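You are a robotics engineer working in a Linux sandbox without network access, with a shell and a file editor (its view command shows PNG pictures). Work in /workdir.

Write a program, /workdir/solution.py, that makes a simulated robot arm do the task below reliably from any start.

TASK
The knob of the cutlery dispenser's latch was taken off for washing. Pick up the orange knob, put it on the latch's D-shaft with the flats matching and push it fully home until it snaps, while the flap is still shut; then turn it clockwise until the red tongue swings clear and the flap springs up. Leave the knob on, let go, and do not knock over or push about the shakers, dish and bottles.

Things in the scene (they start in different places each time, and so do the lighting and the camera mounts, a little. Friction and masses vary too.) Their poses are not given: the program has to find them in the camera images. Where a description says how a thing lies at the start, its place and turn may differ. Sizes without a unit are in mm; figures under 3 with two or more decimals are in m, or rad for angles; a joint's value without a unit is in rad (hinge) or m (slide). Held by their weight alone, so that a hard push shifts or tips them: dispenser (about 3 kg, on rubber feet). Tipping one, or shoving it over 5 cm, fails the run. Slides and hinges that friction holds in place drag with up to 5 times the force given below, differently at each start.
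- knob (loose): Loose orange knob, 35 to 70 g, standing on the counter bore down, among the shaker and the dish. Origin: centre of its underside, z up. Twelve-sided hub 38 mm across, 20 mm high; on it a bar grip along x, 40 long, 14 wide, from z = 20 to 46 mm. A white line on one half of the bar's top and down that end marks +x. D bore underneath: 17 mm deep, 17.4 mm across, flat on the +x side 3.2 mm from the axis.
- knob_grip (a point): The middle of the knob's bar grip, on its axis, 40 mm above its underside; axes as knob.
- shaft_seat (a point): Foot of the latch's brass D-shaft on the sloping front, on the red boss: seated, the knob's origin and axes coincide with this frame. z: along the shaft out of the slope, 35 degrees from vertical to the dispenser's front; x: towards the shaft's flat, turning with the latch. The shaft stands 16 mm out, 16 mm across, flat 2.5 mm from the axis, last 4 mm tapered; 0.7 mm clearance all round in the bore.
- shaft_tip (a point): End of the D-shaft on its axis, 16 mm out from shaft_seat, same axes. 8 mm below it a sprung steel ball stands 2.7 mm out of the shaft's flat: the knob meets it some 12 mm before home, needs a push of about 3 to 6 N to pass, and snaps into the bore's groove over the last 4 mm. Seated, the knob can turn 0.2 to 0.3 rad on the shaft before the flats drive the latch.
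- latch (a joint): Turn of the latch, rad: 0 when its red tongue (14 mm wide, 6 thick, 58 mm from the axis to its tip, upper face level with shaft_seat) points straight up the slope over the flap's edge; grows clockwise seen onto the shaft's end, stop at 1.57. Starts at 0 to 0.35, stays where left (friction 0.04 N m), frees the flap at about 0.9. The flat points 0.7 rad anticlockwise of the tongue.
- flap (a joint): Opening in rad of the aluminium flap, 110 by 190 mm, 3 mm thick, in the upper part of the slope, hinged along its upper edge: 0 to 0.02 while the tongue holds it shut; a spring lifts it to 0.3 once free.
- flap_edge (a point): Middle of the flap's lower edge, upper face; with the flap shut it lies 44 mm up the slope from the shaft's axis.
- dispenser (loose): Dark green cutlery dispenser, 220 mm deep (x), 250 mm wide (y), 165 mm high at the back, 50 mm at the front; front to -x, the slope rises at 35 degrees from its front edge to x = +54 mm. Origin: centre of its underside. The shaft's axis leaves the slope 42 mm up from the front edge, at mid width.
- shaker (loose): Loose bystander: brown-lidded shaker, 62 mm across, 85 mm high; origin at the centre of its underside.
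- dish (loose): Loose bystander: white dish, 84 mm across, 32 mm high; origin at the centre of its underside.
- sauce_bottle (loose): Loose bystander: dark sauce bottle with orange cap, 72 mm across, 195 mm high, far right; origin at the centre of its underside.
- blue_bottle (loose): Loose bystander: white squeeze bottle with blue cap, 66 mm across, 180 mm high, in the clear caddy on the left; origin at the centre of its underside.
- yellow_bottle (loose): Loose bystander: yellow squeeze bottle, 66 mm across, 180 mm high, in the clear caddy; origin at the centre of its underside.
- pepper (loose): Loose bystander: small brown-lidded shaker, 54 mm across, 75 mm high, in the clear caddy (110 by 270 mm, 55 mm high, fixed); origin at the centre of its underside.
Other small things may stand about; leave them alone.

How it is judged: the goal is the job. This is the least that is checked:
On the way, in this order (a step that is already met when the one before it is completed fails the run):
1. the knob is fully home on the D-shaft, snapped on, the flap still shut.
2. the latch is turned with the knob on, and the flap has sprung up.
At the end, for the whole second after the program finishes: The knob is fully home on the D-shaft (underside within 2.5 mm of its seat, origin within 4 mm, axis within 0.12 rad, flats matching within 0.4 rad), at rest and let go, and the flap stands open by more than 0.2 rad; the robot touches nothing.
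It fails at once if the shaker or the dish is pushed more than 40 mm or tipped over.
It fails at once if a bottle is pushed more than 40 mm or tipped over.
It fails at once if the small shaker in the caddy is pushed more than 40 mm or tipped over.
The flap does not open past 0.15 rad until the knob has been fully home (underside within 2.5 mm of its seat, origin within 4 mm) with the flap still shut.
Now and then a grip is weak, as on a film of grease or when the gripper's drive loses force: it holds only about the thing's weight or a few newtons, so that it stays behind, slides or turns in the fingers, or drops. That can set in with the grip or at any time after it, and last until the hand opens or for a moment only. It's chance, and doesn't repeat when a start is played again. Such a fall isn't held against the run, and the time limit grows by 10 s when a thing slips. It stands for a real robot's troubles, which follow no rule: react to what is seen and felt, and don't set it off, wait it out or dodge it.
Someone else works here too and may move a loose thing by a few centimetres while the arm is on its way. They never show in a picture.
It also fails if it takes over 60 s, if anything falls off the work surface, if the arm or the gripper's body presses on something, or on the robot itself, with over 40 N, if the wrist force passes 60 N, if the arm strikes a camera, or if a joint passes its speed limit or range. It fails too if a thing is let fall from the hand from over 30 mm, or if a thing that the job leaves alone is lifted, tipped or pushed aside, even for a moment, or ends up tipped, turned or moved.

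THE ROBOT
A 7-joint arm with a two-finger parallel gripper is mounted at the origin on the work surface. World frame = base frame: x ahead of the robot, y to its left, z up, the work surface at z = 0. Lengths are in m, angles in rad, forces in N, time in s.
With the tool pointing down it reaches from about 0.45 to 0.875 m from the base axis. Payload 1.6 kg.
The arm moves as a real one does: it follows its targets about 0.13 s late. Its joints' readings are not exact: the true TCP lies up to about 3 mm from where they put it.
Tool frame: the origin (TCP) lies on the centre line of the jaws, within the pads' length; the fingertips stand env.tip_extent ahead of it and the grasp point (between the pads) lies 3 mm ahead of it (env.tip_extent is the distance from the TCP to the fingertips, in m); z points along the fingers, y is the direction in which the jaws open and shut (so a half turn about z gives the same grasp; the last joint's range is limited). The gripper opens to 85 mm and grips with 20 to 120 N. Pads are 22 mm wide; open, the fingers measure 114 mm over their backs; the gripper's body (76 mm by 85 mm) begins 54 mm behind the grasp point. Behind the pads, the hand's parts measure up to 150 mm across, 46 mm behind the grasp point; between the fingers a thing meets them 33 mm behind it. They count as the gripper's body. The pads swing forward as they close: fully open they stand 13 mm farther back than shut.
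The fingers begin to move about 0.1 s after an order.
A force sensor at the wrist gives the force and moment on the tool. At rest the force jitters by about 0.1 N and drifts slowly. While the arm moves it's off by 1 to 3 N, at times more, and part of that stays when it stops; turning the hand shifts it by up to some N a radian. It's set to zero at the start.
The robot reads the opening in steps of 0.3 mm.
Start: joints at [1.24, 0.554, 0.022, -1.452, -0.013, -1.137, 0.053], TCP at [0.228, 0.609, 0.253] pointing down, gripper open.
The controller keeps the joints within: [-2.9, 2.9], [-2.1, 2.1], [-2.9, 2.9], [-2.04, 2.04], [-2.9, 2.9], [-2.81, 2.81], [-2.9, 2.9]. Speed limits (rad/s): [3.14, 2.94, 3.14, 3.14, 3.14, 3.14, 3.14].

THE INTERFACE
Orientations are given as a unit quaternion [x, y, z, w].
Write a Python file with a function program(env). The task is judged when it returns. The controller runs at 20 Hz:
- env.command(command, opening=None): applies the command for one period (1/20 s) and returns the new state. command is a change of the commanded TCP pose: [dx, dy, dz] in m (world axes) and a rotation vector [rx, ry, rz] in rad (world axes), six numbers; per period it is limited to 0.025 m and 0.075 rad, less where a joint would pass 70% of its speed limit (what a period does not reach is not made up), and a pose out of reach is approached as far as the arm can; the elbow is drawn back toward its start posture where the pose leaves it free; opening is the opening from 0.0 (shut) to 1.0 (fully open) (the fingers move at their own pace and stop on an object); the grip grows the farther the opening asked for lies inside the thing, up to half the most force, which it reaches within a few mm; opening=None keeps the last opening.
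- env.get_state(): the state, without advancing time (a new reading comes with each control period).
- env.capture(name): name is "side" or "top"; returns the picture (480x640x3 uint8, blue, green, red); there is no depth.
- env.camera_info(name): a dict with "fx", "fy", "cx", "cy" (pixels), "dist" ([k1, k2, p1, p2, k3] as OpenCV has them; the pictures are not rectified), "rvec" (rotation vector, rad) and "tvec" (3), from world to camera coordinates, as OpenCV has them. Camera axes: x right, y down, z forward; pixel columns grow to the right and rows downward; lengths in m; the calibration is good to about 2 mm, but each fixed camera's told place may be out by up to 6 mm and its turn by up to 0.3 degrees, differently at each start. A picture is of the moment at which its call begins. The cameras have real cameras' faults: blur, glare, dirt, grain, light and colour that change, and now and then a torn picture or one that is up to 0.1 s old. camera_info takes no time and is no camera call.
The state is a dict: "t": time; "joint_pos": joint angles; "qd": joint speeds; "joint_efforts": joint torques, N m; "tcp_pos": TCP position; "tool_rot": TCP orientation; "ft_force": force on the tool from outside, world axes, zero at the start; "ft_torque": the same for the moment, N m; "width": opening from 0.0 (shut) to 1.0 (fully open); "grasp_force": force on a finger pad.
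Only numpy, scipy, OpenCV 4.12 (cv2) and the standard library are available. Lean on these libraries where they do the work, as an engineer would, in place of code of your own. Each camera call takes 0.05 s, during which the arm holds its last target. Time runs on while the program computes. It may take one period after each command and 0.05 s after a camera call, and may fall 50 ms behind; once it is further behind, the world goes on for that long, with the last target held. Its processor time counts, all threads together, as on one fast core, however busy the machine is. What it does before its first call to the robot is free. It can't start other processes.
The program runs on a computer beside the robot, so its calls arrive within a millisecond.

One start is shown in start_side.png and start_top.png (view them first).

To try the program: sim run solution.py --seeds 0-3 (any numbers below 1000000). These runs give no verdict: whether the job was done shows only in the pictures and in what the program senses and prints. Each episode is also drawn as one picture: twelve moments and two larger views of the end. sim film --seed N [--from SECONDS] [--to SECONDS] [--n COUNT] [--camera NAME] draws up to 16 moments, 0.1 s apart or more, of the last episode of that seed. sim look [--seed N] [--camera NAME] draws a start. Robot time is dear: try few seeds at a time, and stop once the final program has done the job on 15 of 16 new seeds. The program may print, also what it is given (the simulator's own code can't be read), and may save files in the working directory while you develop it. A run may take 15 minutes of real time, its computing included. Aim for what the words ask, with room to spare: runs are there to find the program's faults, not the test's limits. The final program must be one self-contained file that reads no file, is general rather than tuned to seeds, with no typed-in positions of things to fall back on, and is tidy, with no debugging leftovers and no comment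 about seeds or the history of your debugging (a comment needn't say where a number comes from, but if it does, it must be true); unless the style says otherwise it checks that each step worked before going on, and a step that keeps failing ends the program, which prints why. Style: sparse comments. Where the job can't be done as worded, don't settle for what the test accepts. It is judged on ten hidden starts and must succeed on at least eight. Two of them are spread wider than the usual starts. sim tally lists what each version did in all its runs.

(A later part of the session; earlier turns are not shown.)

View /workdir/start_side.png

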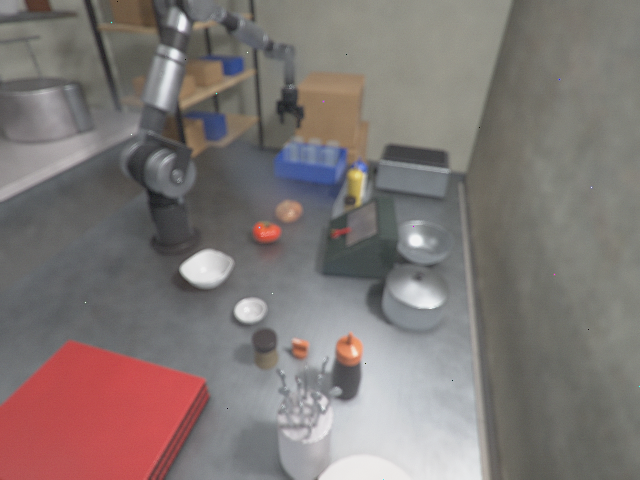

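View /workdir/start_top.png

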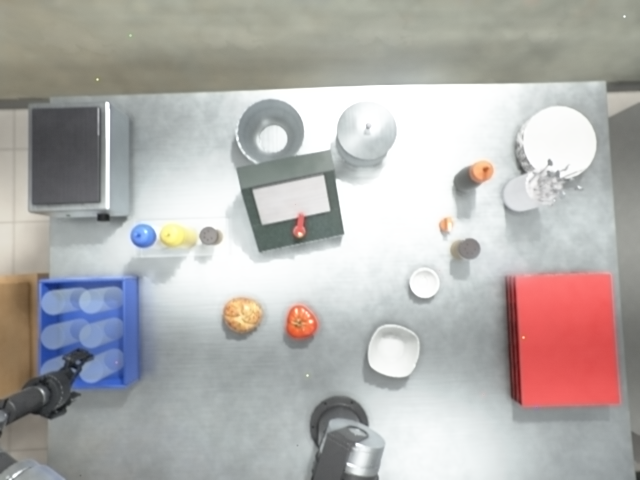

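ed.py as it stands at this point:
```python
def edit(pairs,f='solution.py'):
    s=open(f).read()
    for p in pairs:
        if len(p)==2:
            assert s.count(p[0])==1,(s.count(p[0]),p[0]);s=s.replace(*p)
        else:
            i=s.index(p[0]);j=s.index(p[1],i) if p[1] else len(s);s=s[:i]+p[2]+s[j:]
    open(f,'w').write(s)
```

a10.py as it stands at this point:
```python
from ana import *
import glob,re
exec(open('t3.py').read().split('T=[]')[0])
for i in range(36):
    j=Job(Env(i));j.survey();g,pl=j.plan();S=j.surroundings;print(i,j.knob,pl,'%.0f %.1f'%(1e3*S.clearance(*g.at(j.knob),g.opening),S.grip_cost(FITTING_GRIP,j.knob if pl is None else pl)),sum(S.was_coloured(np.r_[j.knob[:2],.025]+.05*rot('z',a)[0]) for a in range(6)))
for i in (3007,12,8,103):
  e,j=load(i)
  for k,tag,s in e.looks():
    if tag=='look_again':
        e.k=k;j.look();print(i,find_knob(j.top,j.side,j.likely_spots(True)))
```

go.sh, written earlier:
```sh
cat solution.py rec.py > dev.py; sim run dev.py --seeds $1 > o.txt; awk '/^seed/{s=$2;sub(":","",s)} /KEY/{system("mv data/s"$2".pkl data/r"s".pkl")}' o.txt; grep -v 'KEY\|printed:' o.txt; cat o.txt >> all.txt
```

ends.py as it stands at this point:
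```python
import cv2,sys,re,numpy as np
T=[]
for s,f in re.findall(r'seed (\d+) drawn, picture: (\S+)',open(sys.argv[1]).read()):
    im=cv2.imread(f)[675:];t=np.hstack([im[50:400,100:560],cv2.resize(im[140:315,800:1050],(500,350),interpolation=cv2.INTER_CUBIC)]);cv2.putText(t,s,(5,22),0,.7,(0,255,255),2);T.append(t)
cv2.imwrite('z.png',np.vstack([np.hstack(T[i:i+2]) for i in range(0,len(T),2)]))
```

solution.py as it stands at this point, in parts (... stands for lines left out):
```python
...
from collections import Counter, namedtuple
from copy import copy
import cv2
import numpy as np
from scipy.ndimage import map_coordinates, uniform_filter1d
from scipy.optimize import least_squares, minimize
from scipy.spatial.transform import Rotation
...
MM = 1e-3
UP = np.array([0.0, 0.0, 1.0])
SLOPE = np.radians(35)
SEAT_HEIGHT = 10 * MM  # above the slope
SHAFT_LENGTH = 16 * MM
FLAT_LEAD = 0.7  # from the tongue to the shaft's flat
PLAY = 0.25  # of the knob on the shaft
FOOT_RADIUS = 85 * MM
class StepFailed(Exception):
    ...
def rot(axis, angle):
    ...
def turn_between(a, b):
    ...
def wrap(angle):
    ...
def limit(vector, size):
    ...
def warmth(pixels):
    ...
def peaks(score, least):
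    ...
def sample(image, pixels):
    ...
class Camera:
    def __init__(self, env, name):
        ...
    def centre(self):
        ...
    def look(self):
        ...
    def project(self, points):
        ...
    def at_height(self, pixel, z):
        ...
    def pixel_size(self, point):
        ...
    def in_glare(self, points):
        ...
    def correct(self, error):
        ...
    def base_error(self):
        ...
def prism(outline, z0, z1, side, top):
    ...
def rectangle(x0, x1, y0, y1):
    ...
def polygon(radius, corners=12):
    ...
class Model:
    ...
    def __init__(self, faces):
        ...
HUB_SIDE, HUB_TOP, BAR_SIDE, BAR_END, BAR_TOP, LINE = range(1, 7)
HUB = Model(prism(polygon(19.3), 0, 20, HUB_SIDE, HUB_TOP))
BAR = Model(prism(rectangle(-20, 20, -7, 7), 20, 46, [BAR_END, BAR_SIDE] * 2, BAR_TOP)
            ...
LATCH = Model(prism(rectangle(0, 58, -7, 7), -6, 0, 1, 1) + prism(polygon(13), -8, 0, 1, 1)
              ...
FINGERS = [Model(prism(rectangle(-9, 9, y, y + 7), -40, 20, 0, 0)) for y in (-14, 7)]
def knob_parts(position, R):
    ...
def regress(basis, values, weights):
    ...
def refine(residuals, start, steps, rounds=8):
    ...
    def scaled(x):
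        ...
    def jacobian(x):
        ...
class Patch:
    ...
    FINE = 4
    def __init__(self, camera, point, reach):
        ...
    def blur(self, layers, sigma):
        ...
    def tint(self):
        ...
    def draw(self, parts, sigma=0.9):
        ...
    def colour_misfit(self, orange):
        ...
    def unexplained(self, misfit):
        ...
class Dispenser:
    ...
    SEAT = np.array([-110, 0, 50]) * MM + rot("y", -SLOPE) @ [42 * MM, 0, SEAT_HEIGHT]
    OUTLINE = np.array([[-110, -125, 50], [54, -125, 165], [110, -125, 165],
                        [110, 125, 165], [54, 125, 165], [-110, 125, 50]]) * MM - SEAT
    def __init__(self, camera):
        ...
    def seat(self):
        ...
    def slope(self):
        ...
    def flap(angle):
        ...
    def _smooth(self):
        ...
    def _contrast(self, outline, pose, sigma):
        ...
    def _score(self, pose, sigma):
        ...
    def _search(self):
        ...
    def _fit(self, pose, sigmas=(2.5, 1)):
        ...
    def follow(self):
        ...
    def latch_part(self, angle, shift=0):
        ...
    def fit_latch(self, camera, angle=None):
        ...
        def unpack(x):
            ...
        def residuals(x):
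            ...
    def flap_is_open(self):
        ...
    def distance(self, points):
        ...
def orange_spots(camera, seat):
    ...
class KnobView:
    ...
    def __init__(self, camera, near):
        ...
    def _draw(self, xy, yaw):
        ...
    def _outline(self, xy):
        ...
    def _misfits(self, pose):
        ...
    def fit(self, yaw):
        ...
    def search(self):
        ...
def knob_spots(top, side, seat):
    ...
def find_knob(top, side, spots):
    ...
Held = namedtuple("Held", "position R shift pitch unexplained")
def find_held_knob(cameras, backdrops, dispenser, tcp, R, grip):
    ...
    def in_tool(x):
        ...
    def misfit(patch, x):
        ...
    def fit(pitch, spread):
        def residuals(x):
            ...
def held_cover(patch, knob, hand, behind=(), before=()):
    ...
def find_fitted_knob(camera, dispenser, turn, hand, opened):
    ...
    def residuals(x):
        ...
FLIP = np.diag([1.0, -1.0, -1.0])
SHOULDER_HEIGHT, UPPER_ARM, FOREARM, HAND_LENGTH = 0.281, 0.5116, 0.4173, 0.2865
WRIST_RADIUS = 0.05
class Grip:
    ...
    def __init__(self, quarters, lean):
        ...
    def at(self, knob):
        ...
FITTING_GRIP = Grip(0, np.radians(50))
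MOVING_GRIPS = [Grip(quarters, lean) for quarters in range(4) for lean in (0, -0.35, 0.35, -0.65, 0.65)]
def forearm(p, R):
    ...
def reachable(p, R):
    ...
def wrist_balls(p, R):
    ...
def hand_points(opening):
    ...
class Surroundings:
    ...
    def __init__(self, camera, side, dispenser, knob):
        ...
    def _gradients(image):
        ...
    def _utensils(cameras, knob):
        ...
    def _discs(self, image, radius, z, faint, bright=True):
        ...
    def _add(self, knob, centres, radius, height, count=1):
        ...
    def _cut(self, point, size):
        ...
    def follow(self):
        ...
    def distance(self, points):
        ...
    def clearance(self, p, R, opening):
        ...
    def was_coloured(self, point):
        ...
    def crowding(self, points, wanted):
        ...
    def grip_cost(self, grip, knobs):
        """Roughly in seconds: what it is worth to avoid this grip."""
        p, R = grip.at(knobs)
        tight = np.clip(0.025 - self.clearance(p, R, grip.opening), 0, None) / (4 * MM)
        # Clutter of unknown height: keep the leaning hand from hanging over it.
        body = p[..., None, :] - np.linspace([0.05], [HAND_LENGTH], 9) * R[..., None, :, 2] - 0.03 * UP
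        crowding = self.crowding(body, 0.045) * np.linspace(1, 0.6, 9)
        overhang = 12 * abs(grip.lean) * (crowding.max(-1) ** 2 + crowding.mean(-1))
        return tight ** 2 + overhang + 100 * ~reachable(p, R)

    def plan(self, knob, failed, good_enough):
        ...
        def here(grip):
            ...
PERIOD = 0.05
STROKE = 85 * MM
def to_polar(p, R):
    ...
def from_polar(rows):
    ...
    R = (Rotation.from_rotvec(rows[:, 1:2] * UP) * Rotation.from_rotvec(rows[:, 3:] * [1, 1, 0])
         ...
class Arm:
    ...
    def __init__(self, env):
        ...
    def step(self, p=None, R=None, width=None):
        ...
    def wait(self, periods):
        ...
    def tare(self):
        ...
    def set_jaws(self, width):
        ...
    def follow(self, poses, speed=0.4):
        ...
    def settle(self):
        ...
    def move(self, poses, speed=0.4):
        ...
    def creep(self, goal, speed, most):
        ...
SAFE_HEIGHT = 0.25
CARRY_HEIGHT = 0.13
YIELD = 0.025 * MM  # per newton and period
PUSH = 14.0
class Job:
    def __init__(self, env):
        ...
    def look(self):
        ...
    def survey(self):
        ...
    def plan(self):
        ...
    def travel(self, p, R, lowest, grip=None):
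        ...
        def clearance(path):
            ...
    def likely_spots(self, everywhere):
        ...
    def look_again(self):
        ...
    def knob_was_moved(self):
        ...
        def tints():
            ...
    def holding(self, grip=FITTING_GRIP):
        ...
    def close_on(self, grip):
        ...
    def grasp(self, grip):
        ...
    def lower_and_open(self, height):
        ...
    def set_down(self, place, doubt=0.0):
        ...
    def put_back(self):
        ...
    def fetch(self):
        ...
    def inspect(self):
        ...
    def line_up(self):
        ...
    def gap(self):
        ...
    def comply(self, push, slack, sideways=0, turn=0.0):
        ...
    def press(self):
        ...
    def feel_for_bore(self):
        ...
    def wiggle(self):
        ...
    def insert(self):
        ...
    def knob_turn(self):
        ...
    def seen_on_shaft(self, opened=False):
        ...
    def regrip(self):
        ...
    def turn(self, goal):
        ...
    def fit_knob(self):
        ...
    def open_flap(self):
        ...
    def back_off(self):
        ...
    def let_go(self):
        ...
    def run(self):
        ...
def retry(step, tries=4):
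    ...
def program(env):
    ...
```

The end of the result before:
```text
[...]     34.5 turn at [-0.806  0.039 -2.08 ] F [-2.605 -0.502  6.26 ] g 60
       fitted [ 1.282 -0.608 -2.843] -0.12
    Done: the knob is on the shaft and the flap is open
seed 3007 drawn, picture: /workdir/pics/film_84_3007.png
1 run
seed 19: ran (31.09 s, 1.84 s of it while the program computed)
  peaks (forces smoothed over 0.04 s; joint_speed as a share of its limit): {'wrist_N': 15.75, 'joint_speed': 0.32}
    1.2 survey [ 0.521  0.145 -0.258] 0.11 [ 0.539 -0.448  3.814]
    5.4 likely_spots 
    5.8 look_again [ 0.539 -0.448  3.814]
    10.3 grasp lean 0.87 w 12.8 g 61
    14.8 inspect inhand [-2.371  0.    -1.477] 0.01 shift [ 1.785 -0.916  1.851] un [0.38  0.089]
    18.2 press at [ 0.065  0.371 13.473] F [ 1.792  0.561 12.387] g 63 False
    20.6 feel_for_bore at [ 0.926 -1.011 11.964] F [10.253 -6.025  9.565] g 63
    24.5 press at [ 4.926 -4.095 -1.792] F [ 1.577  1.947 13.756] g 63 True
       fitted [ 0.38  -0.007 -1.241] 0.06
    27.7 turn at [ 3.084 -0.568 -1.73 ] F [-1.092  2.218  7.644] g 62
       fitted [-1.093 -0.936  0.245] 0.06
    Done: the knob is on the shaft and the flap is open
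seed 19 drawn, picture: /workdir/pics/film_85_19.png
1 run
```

```bash
cd /workdir; python3 - <<'E'
from ed import edit
edit([("return tight ** 2 + overhang","return tight ** 2 + 20 * np.clip(tight - 2.5, 0, None) ** 2 + overhang")])
E
OMP_NUM_THREADS=1 python3 a10.py | sed -n '3p;30p'; md5sum solution.py; sim run solution.py --seeds 4000-4007 | tee f3.txt | grep -v 'drawn\|printed'; python3 ends.py f3.txt
```

View /workdir/z.png

```text
2 [ 0.542 -0.123  0.899] [ 0.362 -0.003  0.891] 22 9.6 0
29 [ 0.569 -0.419  3.988] None 14 20.0 0
41830e6c13e3dc027d5120b50516c27c  solution.py
seed 4000: ran (34.37 s, 2.02 s of it while the program computed)
  peaks (forces smoothed over 0.04 s; joint_speed as a share of its limit): {'wrist_N': 15.67, 'joint_speed': 0.34}; upsets: ['knob was moved 28 mm at 5.5 s']
    Trying again: the knob seems to have been moved
    Done: the knob is on the shaft and the flap is open
seed 4001: ran (40.62 s, 1.67 s of it while the program computed)
  peaks (forces smoothed over 0.04 s; joint_speed as a share of its limit): {'wrist_N': 13.29, 'joint_speed': 0.28}
    Trying again: the grip gave way
    Stopped: the knob does not look seated after letting go
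seed 4002: ran (31.12 s, 1.57 s of it while the program computed)
  peaks (forces smoothed over 0.04 s; joint_speed as a share of its limit): {'wrist_N': 17.21, 'joint_speed': 0.32}; upsets: ['knob was moved 17 mm at 3.7 s']
    Done: the knob is on the shaft and the flap is open
seed 4003: ran (32.05 s, 1.65 s of it while the program computed)
  peaks (forces smoothed over 0.04 s; joint_speed as a share of its limit): {'wrist_N': 13.8, 'joint_speed': 0.3}
    Done: the knob is on the shaft and the flap is open
seed 4004: ran (33.79 s, 1.59 s of it while the program computed)
  peaks (forces smoothed over 0.04 s; joint_speed as a share of its limit): {'wrist_N': 13.71, 'joint_speed': 0.33}; upsets: ['knob was moved 32 mm at 3.6 s']
    Done: the knob is on the shaft and the flap is open
seed 4005: ran (40.04 s, 1.89 s of it while the program computed)
  peaks (forces smoothed over 0.04 s; joint_speed as a share of its limit): {'wrist_N': 13.18, 'joint_speed': 0.31}
    Trying again: the grip gave way
    Done: the knob is on the shaft and the flap is open
seed 4006: ran (33.32 s, 1.72 s of it while the program computed)
  peaks (forces smoothed over 0.04 s; joint_speed as a share of its limit): {'wrist_N': 13.22, 'joint_speed': 0.29}
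    Done: the knob is on the shaft and the flap is open
seed 4007: ran (30.95 s, 1.5 s of it while the program computed)
  peaks (forces smoothed over 0.04 s; joint_speed as a share of its limit): {'wrist_N': 13.33, 'joint_speed': 0.31}; upsets: ['knob was moved 26 mm at 3.5 s']
    Done: the knob is on the shaft and the flap is open
8 run
```

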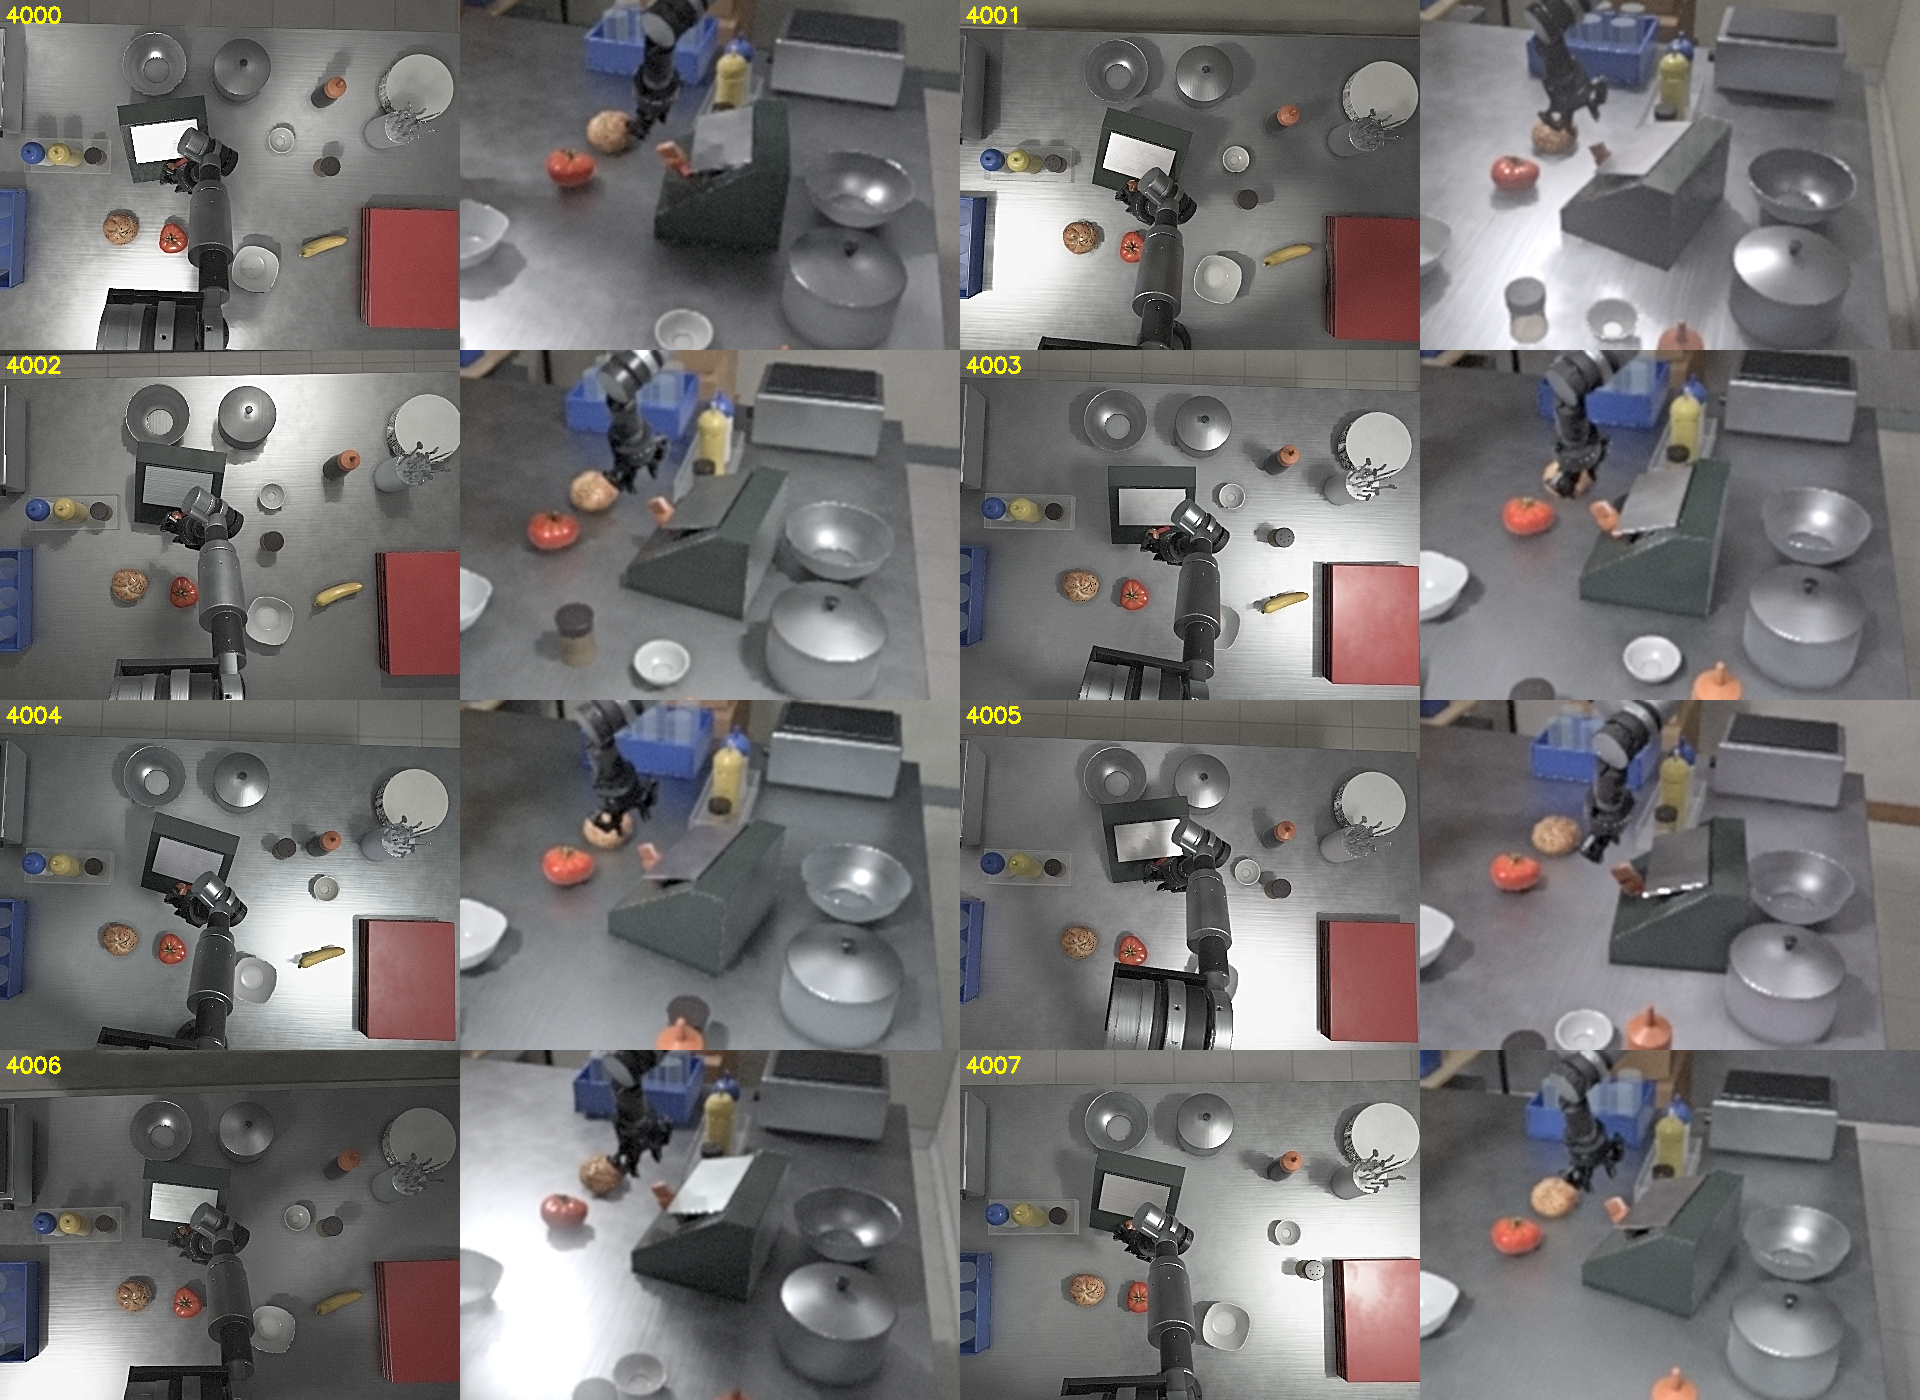

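```bash
cd /workdir; sh go.sh 4001 | tail -9; sim run solution.py --seeds 4008-4015 | tee f4.txt | grep -v 'drawn\|printed'; python3 ends.py f4.txt
```

View /workdir/z.png

```text
    16.2 grasp lean 0.87 w 12.8 g 61
    20.4 inspect inhand [0.107 0.    1.014] -0.01 shift [-1.215  4.384 -3.099] un [0.148 0.142]
    26.1 press at [-0.666  1.427  0.318] F [ 1.594  0.737 13.668] g 62 True
       fitted [ 0.551  0.355 -0.452] -0.00
    29.4 turn at [-3.478  2.963  0.527] F [-1.791 -1.894  6.263] g 61
       fitted [-0.262  0.493  2.166] -0.16
    Done: the knob is on the shaft and the flap is open
seed 4001 drawn, picture: /workdir/pics/film_94_4001.png
1 run
seed 4008: ran (34.92 s, 1.92 s of it while the program computed)
  peaks (forces smoothed over 0.04 s; joint_speed as a share of its limit): {'wrist_N': 13.5, 'joint_speed': 0.32}; upsets: ['knob was moved 23 mm at 5.7 s']
    Trying again: the knob seems to have been moved
    Done: the knob is on the shaft and the flap is open
seed 4009: ran (33.33 s, 1.58 s of it while the program computed)
  peaks (forces smoothed over 0.04 s; joint_speed as a share of its limit): {'wrist_N': 13.98, 'joint_speed': 0.31}
    Done: the knob is on the shaft and the flap is open
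seed 4010: ran (32.36 s, 1.71 s of it while the program computed)
  peaks (forces smoothed over 0.04 s; joint_speed as a share of its limit): {'wrist_N': 14.04, 'joint_speed': 0.32}; upsets: ['knob was moved 19 mm at 3.9 s']
    Done: the knob is on the shaft and the flap is open
seed 4011: ran (35.03 s, 1.57 s of it while the program computed)
  peaks (forces smoothed over 0.04 s; joint_speed as a share of its limit): {'wrist_N': 16.64, 'joint_speed': 0.34}; upsets: ['knob was moved 21 mm at 4.9 s']
    Trying again: the knob seems to have been moved
    Done: the knob is on the shaft and the flap is open
seed 4012: ran (31.64 s, 1.69 s of it while the program computed)
  peaks (forces smoothed over 0.04 s; joint_speed as a share of its limit): {'wrist_N': 13.33, 'joint_speed': 0.37}
    Done: the knob is on the shaft and the flap is open
seed 4013: ran (30.56 s, 1.71 s of it while the program computed)
  peaks (forces smoothed over 0.04 s; joint_speed as a share of its limit): {'wrist_N': 16.34, 'joint_speed': 0.38}
    Done: the knob is on the shaft and the flap is open
seed 4014: ran (33.53 s, 1.93 s of it while the program computed)
  peaks (forces smoothed over 0.04 s; joint_speed as a share of its limit): {'wrist_N': 14.86, 'joint_speed': 0.37}; upsets: ['knob was moved 34 mm at 5.2 s']
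    Trying again: the knob seems to have been moved
    Done: the knob is on the shaft and the flap is open
seed 4015: ran (32.07 s, 1.48 s of it while the program computed)
  peaks (forces smoothed over 0.04 s; joint_speed as a share of its limit): {'wrist_N': 14.21, 'joint_speed': 0.33}
    Stopped: the knob does not look seated after letting go
8 run
```

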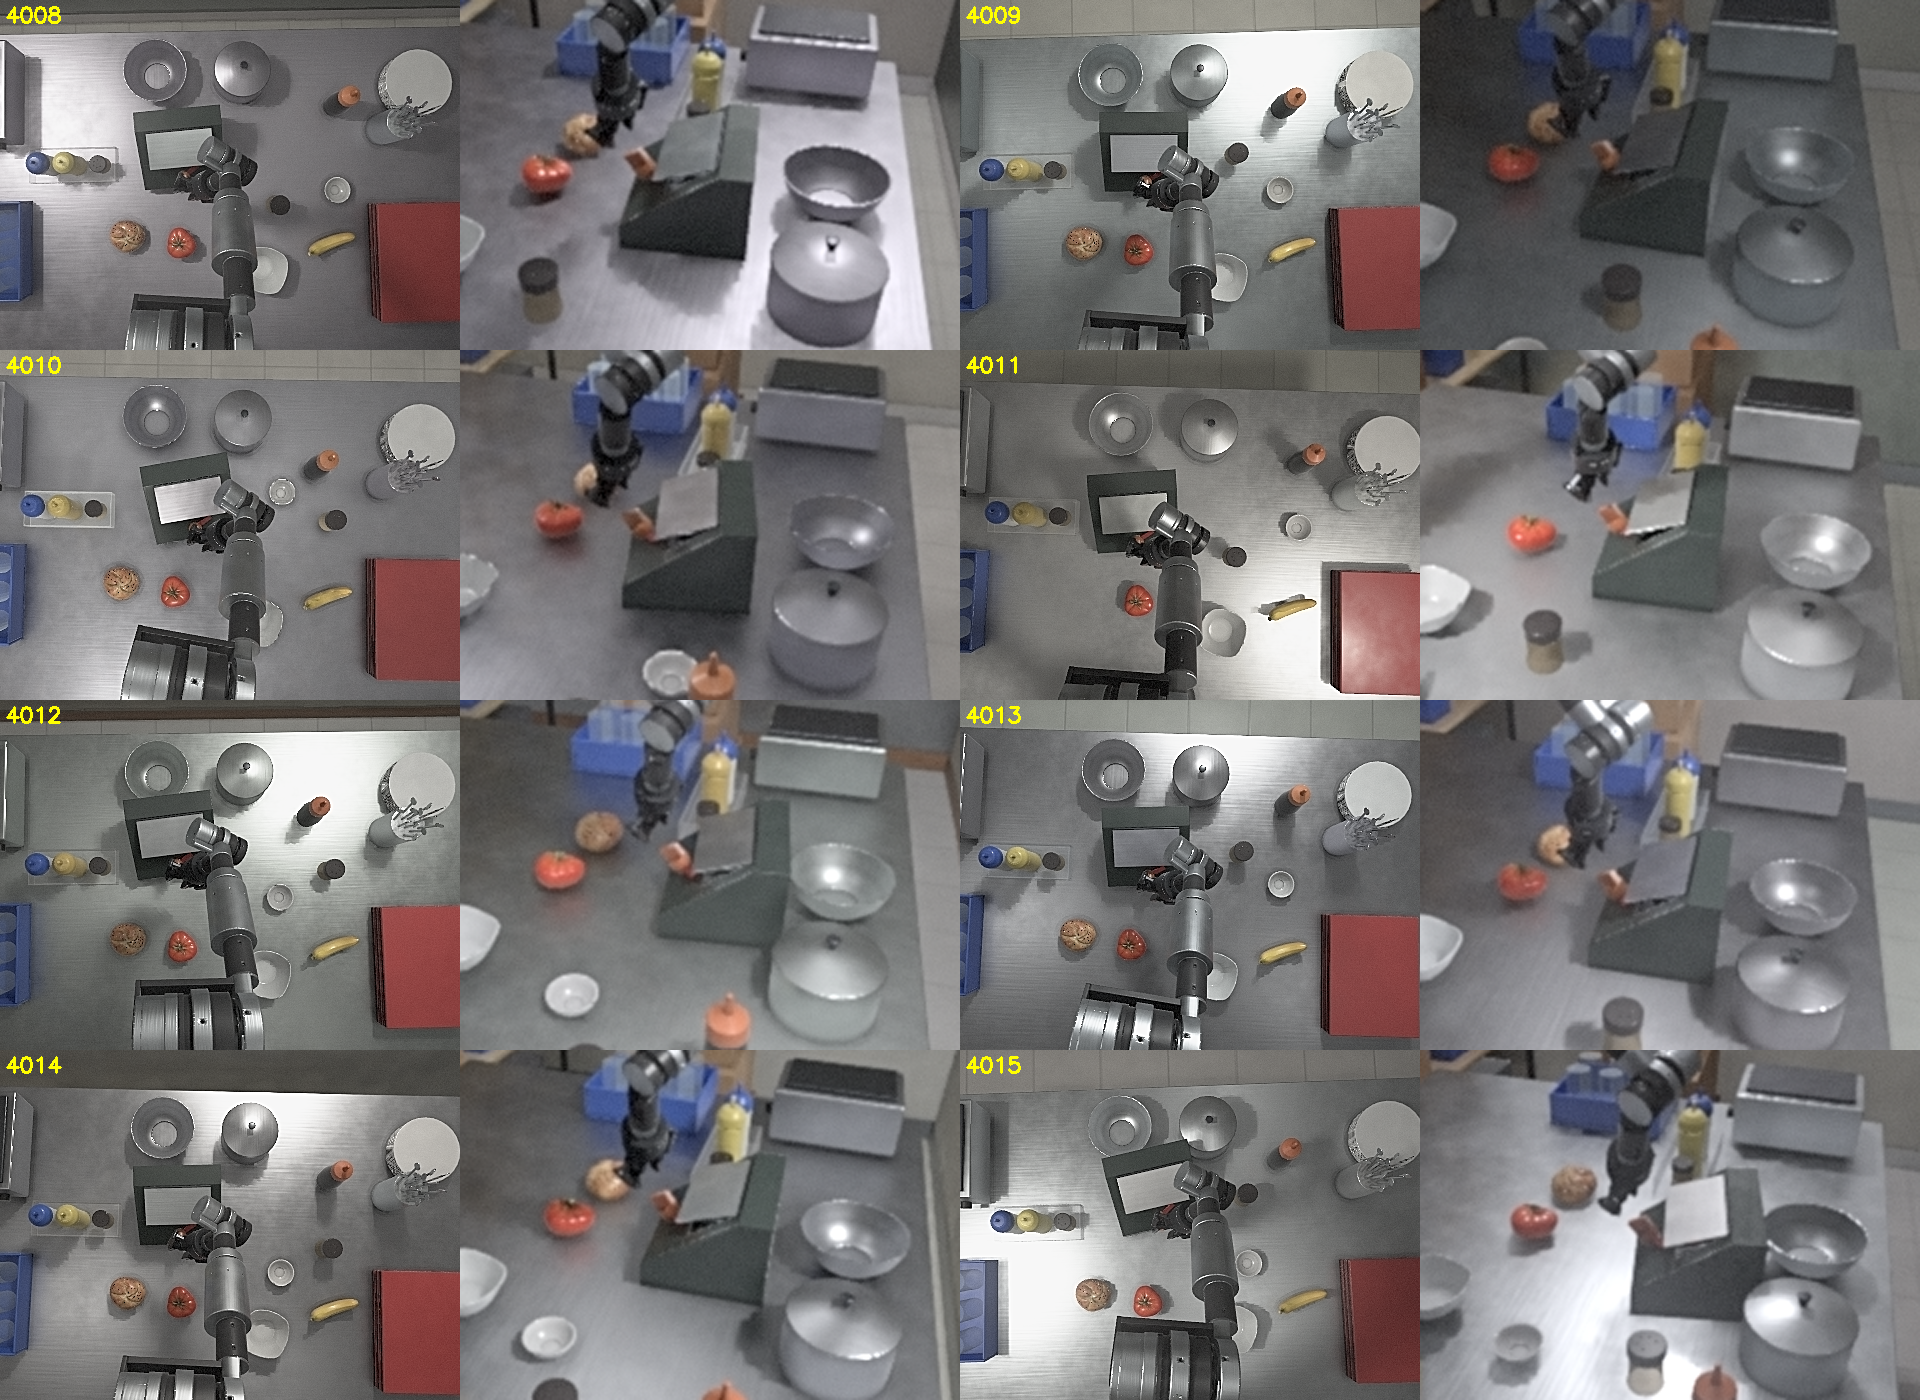

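```bash
cd /workdir; python3 - <<'E'
import cv2,re,numpy as np
T=[]
for s,f in re.findall(r'seed (\d+) drawn, picture: (\S+)',open('f3.txt').read()+open('f4.txt').read()):
    im=cv2.imread(f);d=cv2.absdiff(im[:225,:300],im[450:675,900:1200])[50:225,40:250];T.append(cv2.resize(cv2.convertScaleAbs(d,alpha=5),(420,350)))
cv2.imwrite('z.png',np.vstack([np.hstack(T[i:i+4]) for i in range(0,16,4)]))
E
sh go.sh 4015 | tail -8; md5sum solution.py; sim tally | tail -25; grep -n "#" solution.py | grep -v -- '-----'; grep -n "open(\|seed" solution.py
```

View /workdir/z.png

```text
    25.9 press at [ 0.216  0.21  -2.962] F [ 0.898  3.4   13.822] g 61 True
       fitted [3.609 2.028 0.63 ] -0.07
    29.2 turn at [-2.451 -1.44  -3.098] F [-0.913 -1.835  9.667] g 61
       fitted [ 7.952 -0.194 -7.616] -0.42
    31.3 seen_on_shaft  False
    Stopped: the knob does not look seated after letting go
seed 4015 drawn, picture: /workdir/pics/film_103_4015.png
1 run
41830e6c13e3dc027d5120b50516c27c  solution.py
versions 1-9: 52 runs
version 10, devi.py: 1 runs, on seeds 22; peak wrist force 14 N, highest fall 1 mm, largest shift of a thing to be left alone 0 mm
version 11, dev.py: 8 runs, on seeds 100-107; peak wrist force 17 N, highest fall 0 mm, largest shift of a thing to be left alone 0 mm
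version 12, devi.py: 1 runs, on seeds 107; peak wrist force 14 N, highest fall 0 mm, largest shift of a thing to be left alone 0 mm
version 13, devi.py: 1 runs, on seeds 12; peak wrist force 13 N, highest fall 0 mm, largest shift of a thing to be left alone 0 mm
version 14, solution.py: 8 runs, on seeds 2000-2007; peak wrist force 17 N, highest fall 0 mm, largest shift of a thing to be left alone 0 mm
version 15, solution.py: 9 runs, on seeds 2005,3000-3007; peak wrist force 17 N, highest fall 0 mm, largest shift of a thing to be left alone 0 mm
version 16, dev.py: 1 runs, on seeds 3007; peak wrist force 4 N, highest fall 0 mm, largest shift of a thing to be left alone 0 mm
version 17, dev.py: 1 runs, on seeds 3007; peak wrist force 14 N, highest fall 0 mm, largest shift of a thing to be left alone 0 mm
version 18, dev.py: 1 runs, on seeds 3007; peak wrist force 79 N, highest fall 0 mm, largest shift of a thing to be left alone 0 mm
version 19, dev.py: 2 runs, on seeds 19,3007; peak wrist force 16 N, highest fall 0 mm, largest shift of a thing to be left alone 0 mm
version 20, solution.py as it stands: 16 runs, on seeds 4000-4015; peak wrist force 17 N, highest fall 3 mm, largest shift of a thing to be left alone 0 mm
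version 21, dev.py: 2 runs, on seeds 4001,4015; peak wrist force 15 N, highest fall 1 mm, largest shift of a thing to be left alone 0 mm
21:SEAT_HEIGHT = 10 * MM  # above the slope
23:FLAT_LEAD = 0.7  # from the tongue to the shaft's flat
24:PLAY = 0.25  # of the knob on the shaft
160:# Drawn a little small: hiding too much biases a fit, hiding too little hardly does.
368:        # Shadows spoil the brightness around the knob.
500:        # The pads' lowest corner stays 3 mm above the hub.
557:        self._add(knob, self._discs(warm, 0.031, 0.155, 0.03), 0.038, 0.195)  # sauce bottle
558:        self._add(knob, self._discs(-grey, 0.031, 0.085, 0.03), 0.032, 0.085)  # shaker
559:        self._add(knob, self._discs(grey, 0.082, 0.11, 0.01, bright=False), 0.09, 0.14, 3)  # pots
560:        self._add(knob, self._discs(grey, 0.041, 0.032, 0.01, bright=False), 0.043, 0.032, 3)  # dish and its like
649:        # Clutter of unknown height: keep the leaning hand from hanging over it.
808:YIELD = 0.025 * MM  # per newton and period
829:        # Make the side camera agree with the top one about the latch.
323:    def flap_is_open(self):
934:    def lower_and_open(self, height):
944:        self.lower_and_open(p[2] - min(doubt, 3 * MM))
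961:            self.lower_and_open(self.grip.position[2])
1118:            if self.dispenser.flap_is_open():
```

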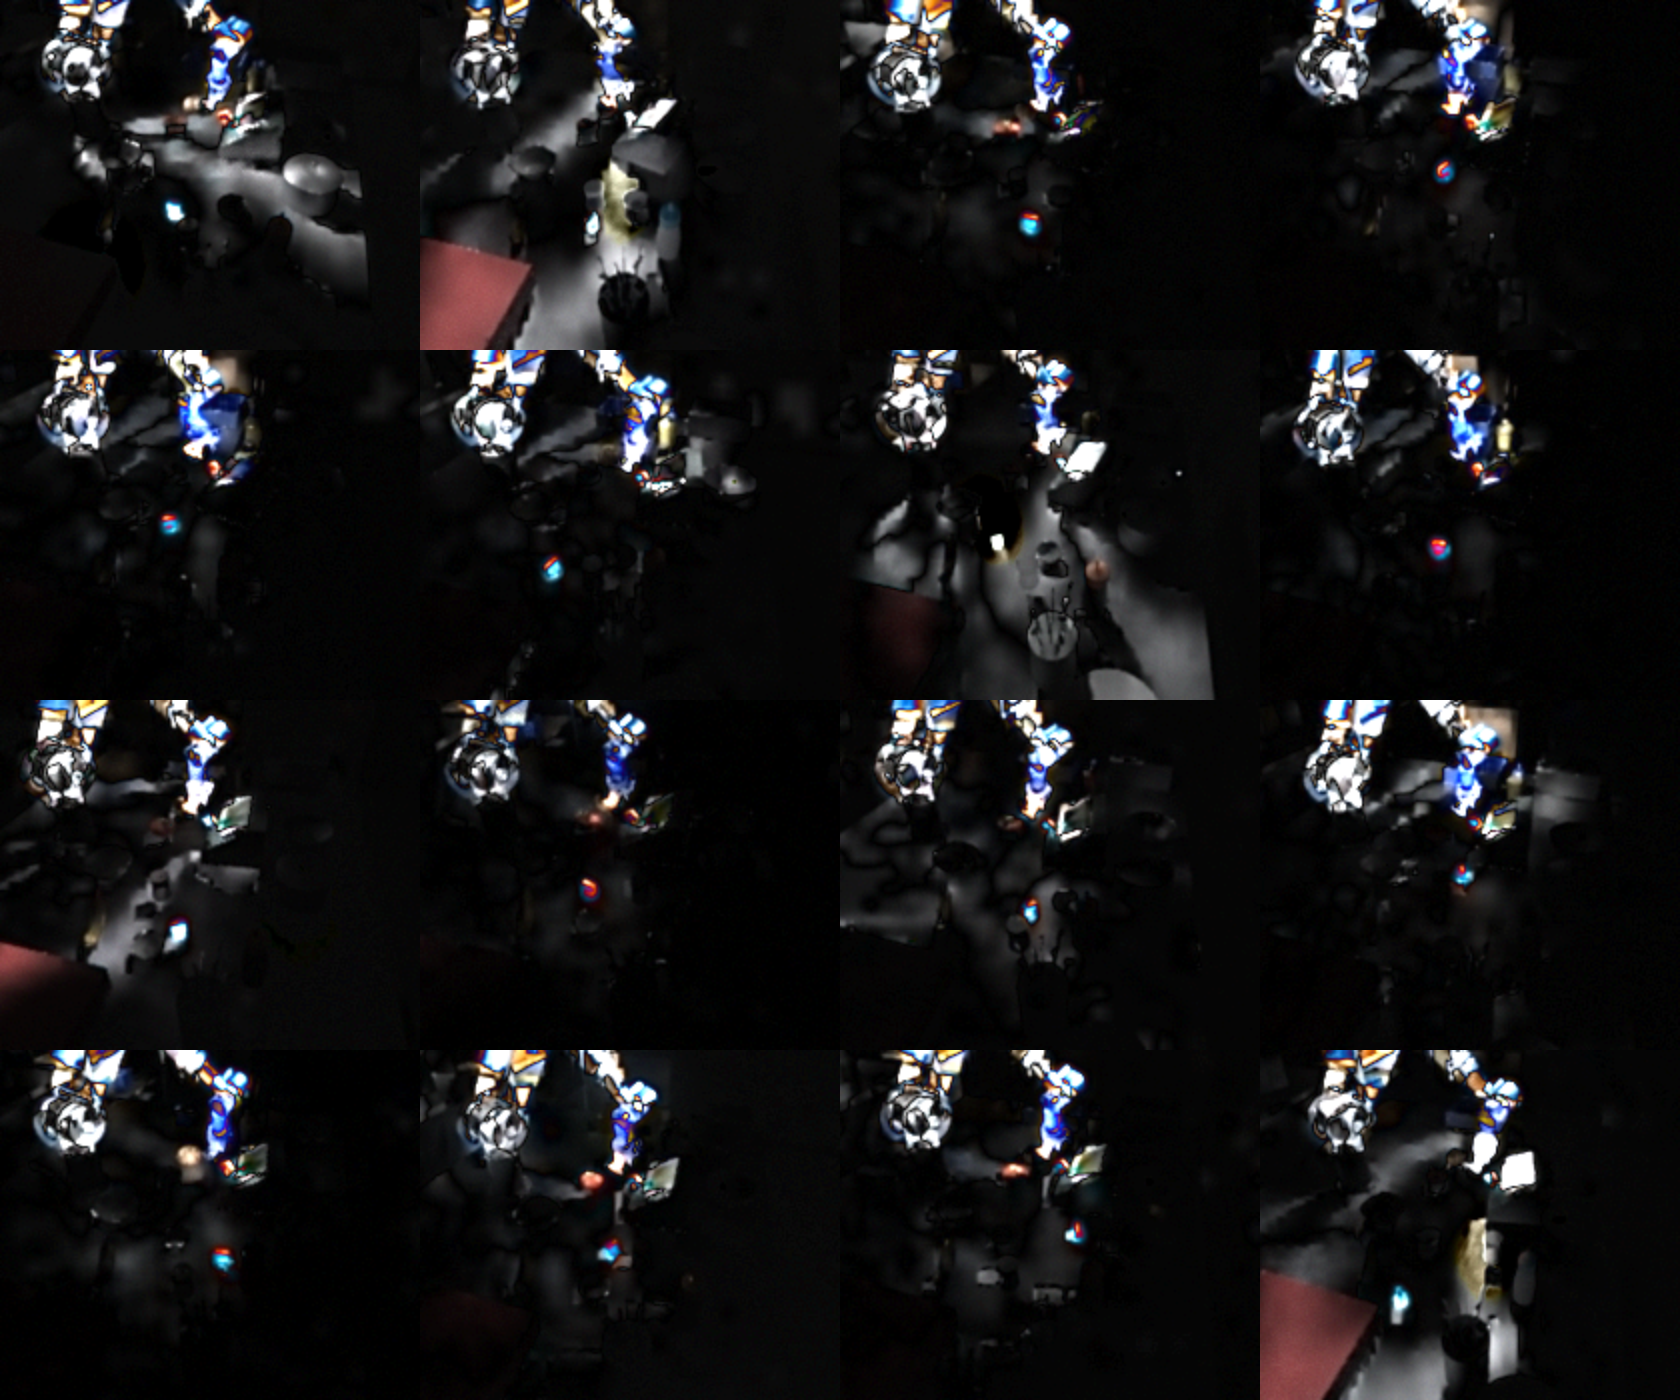

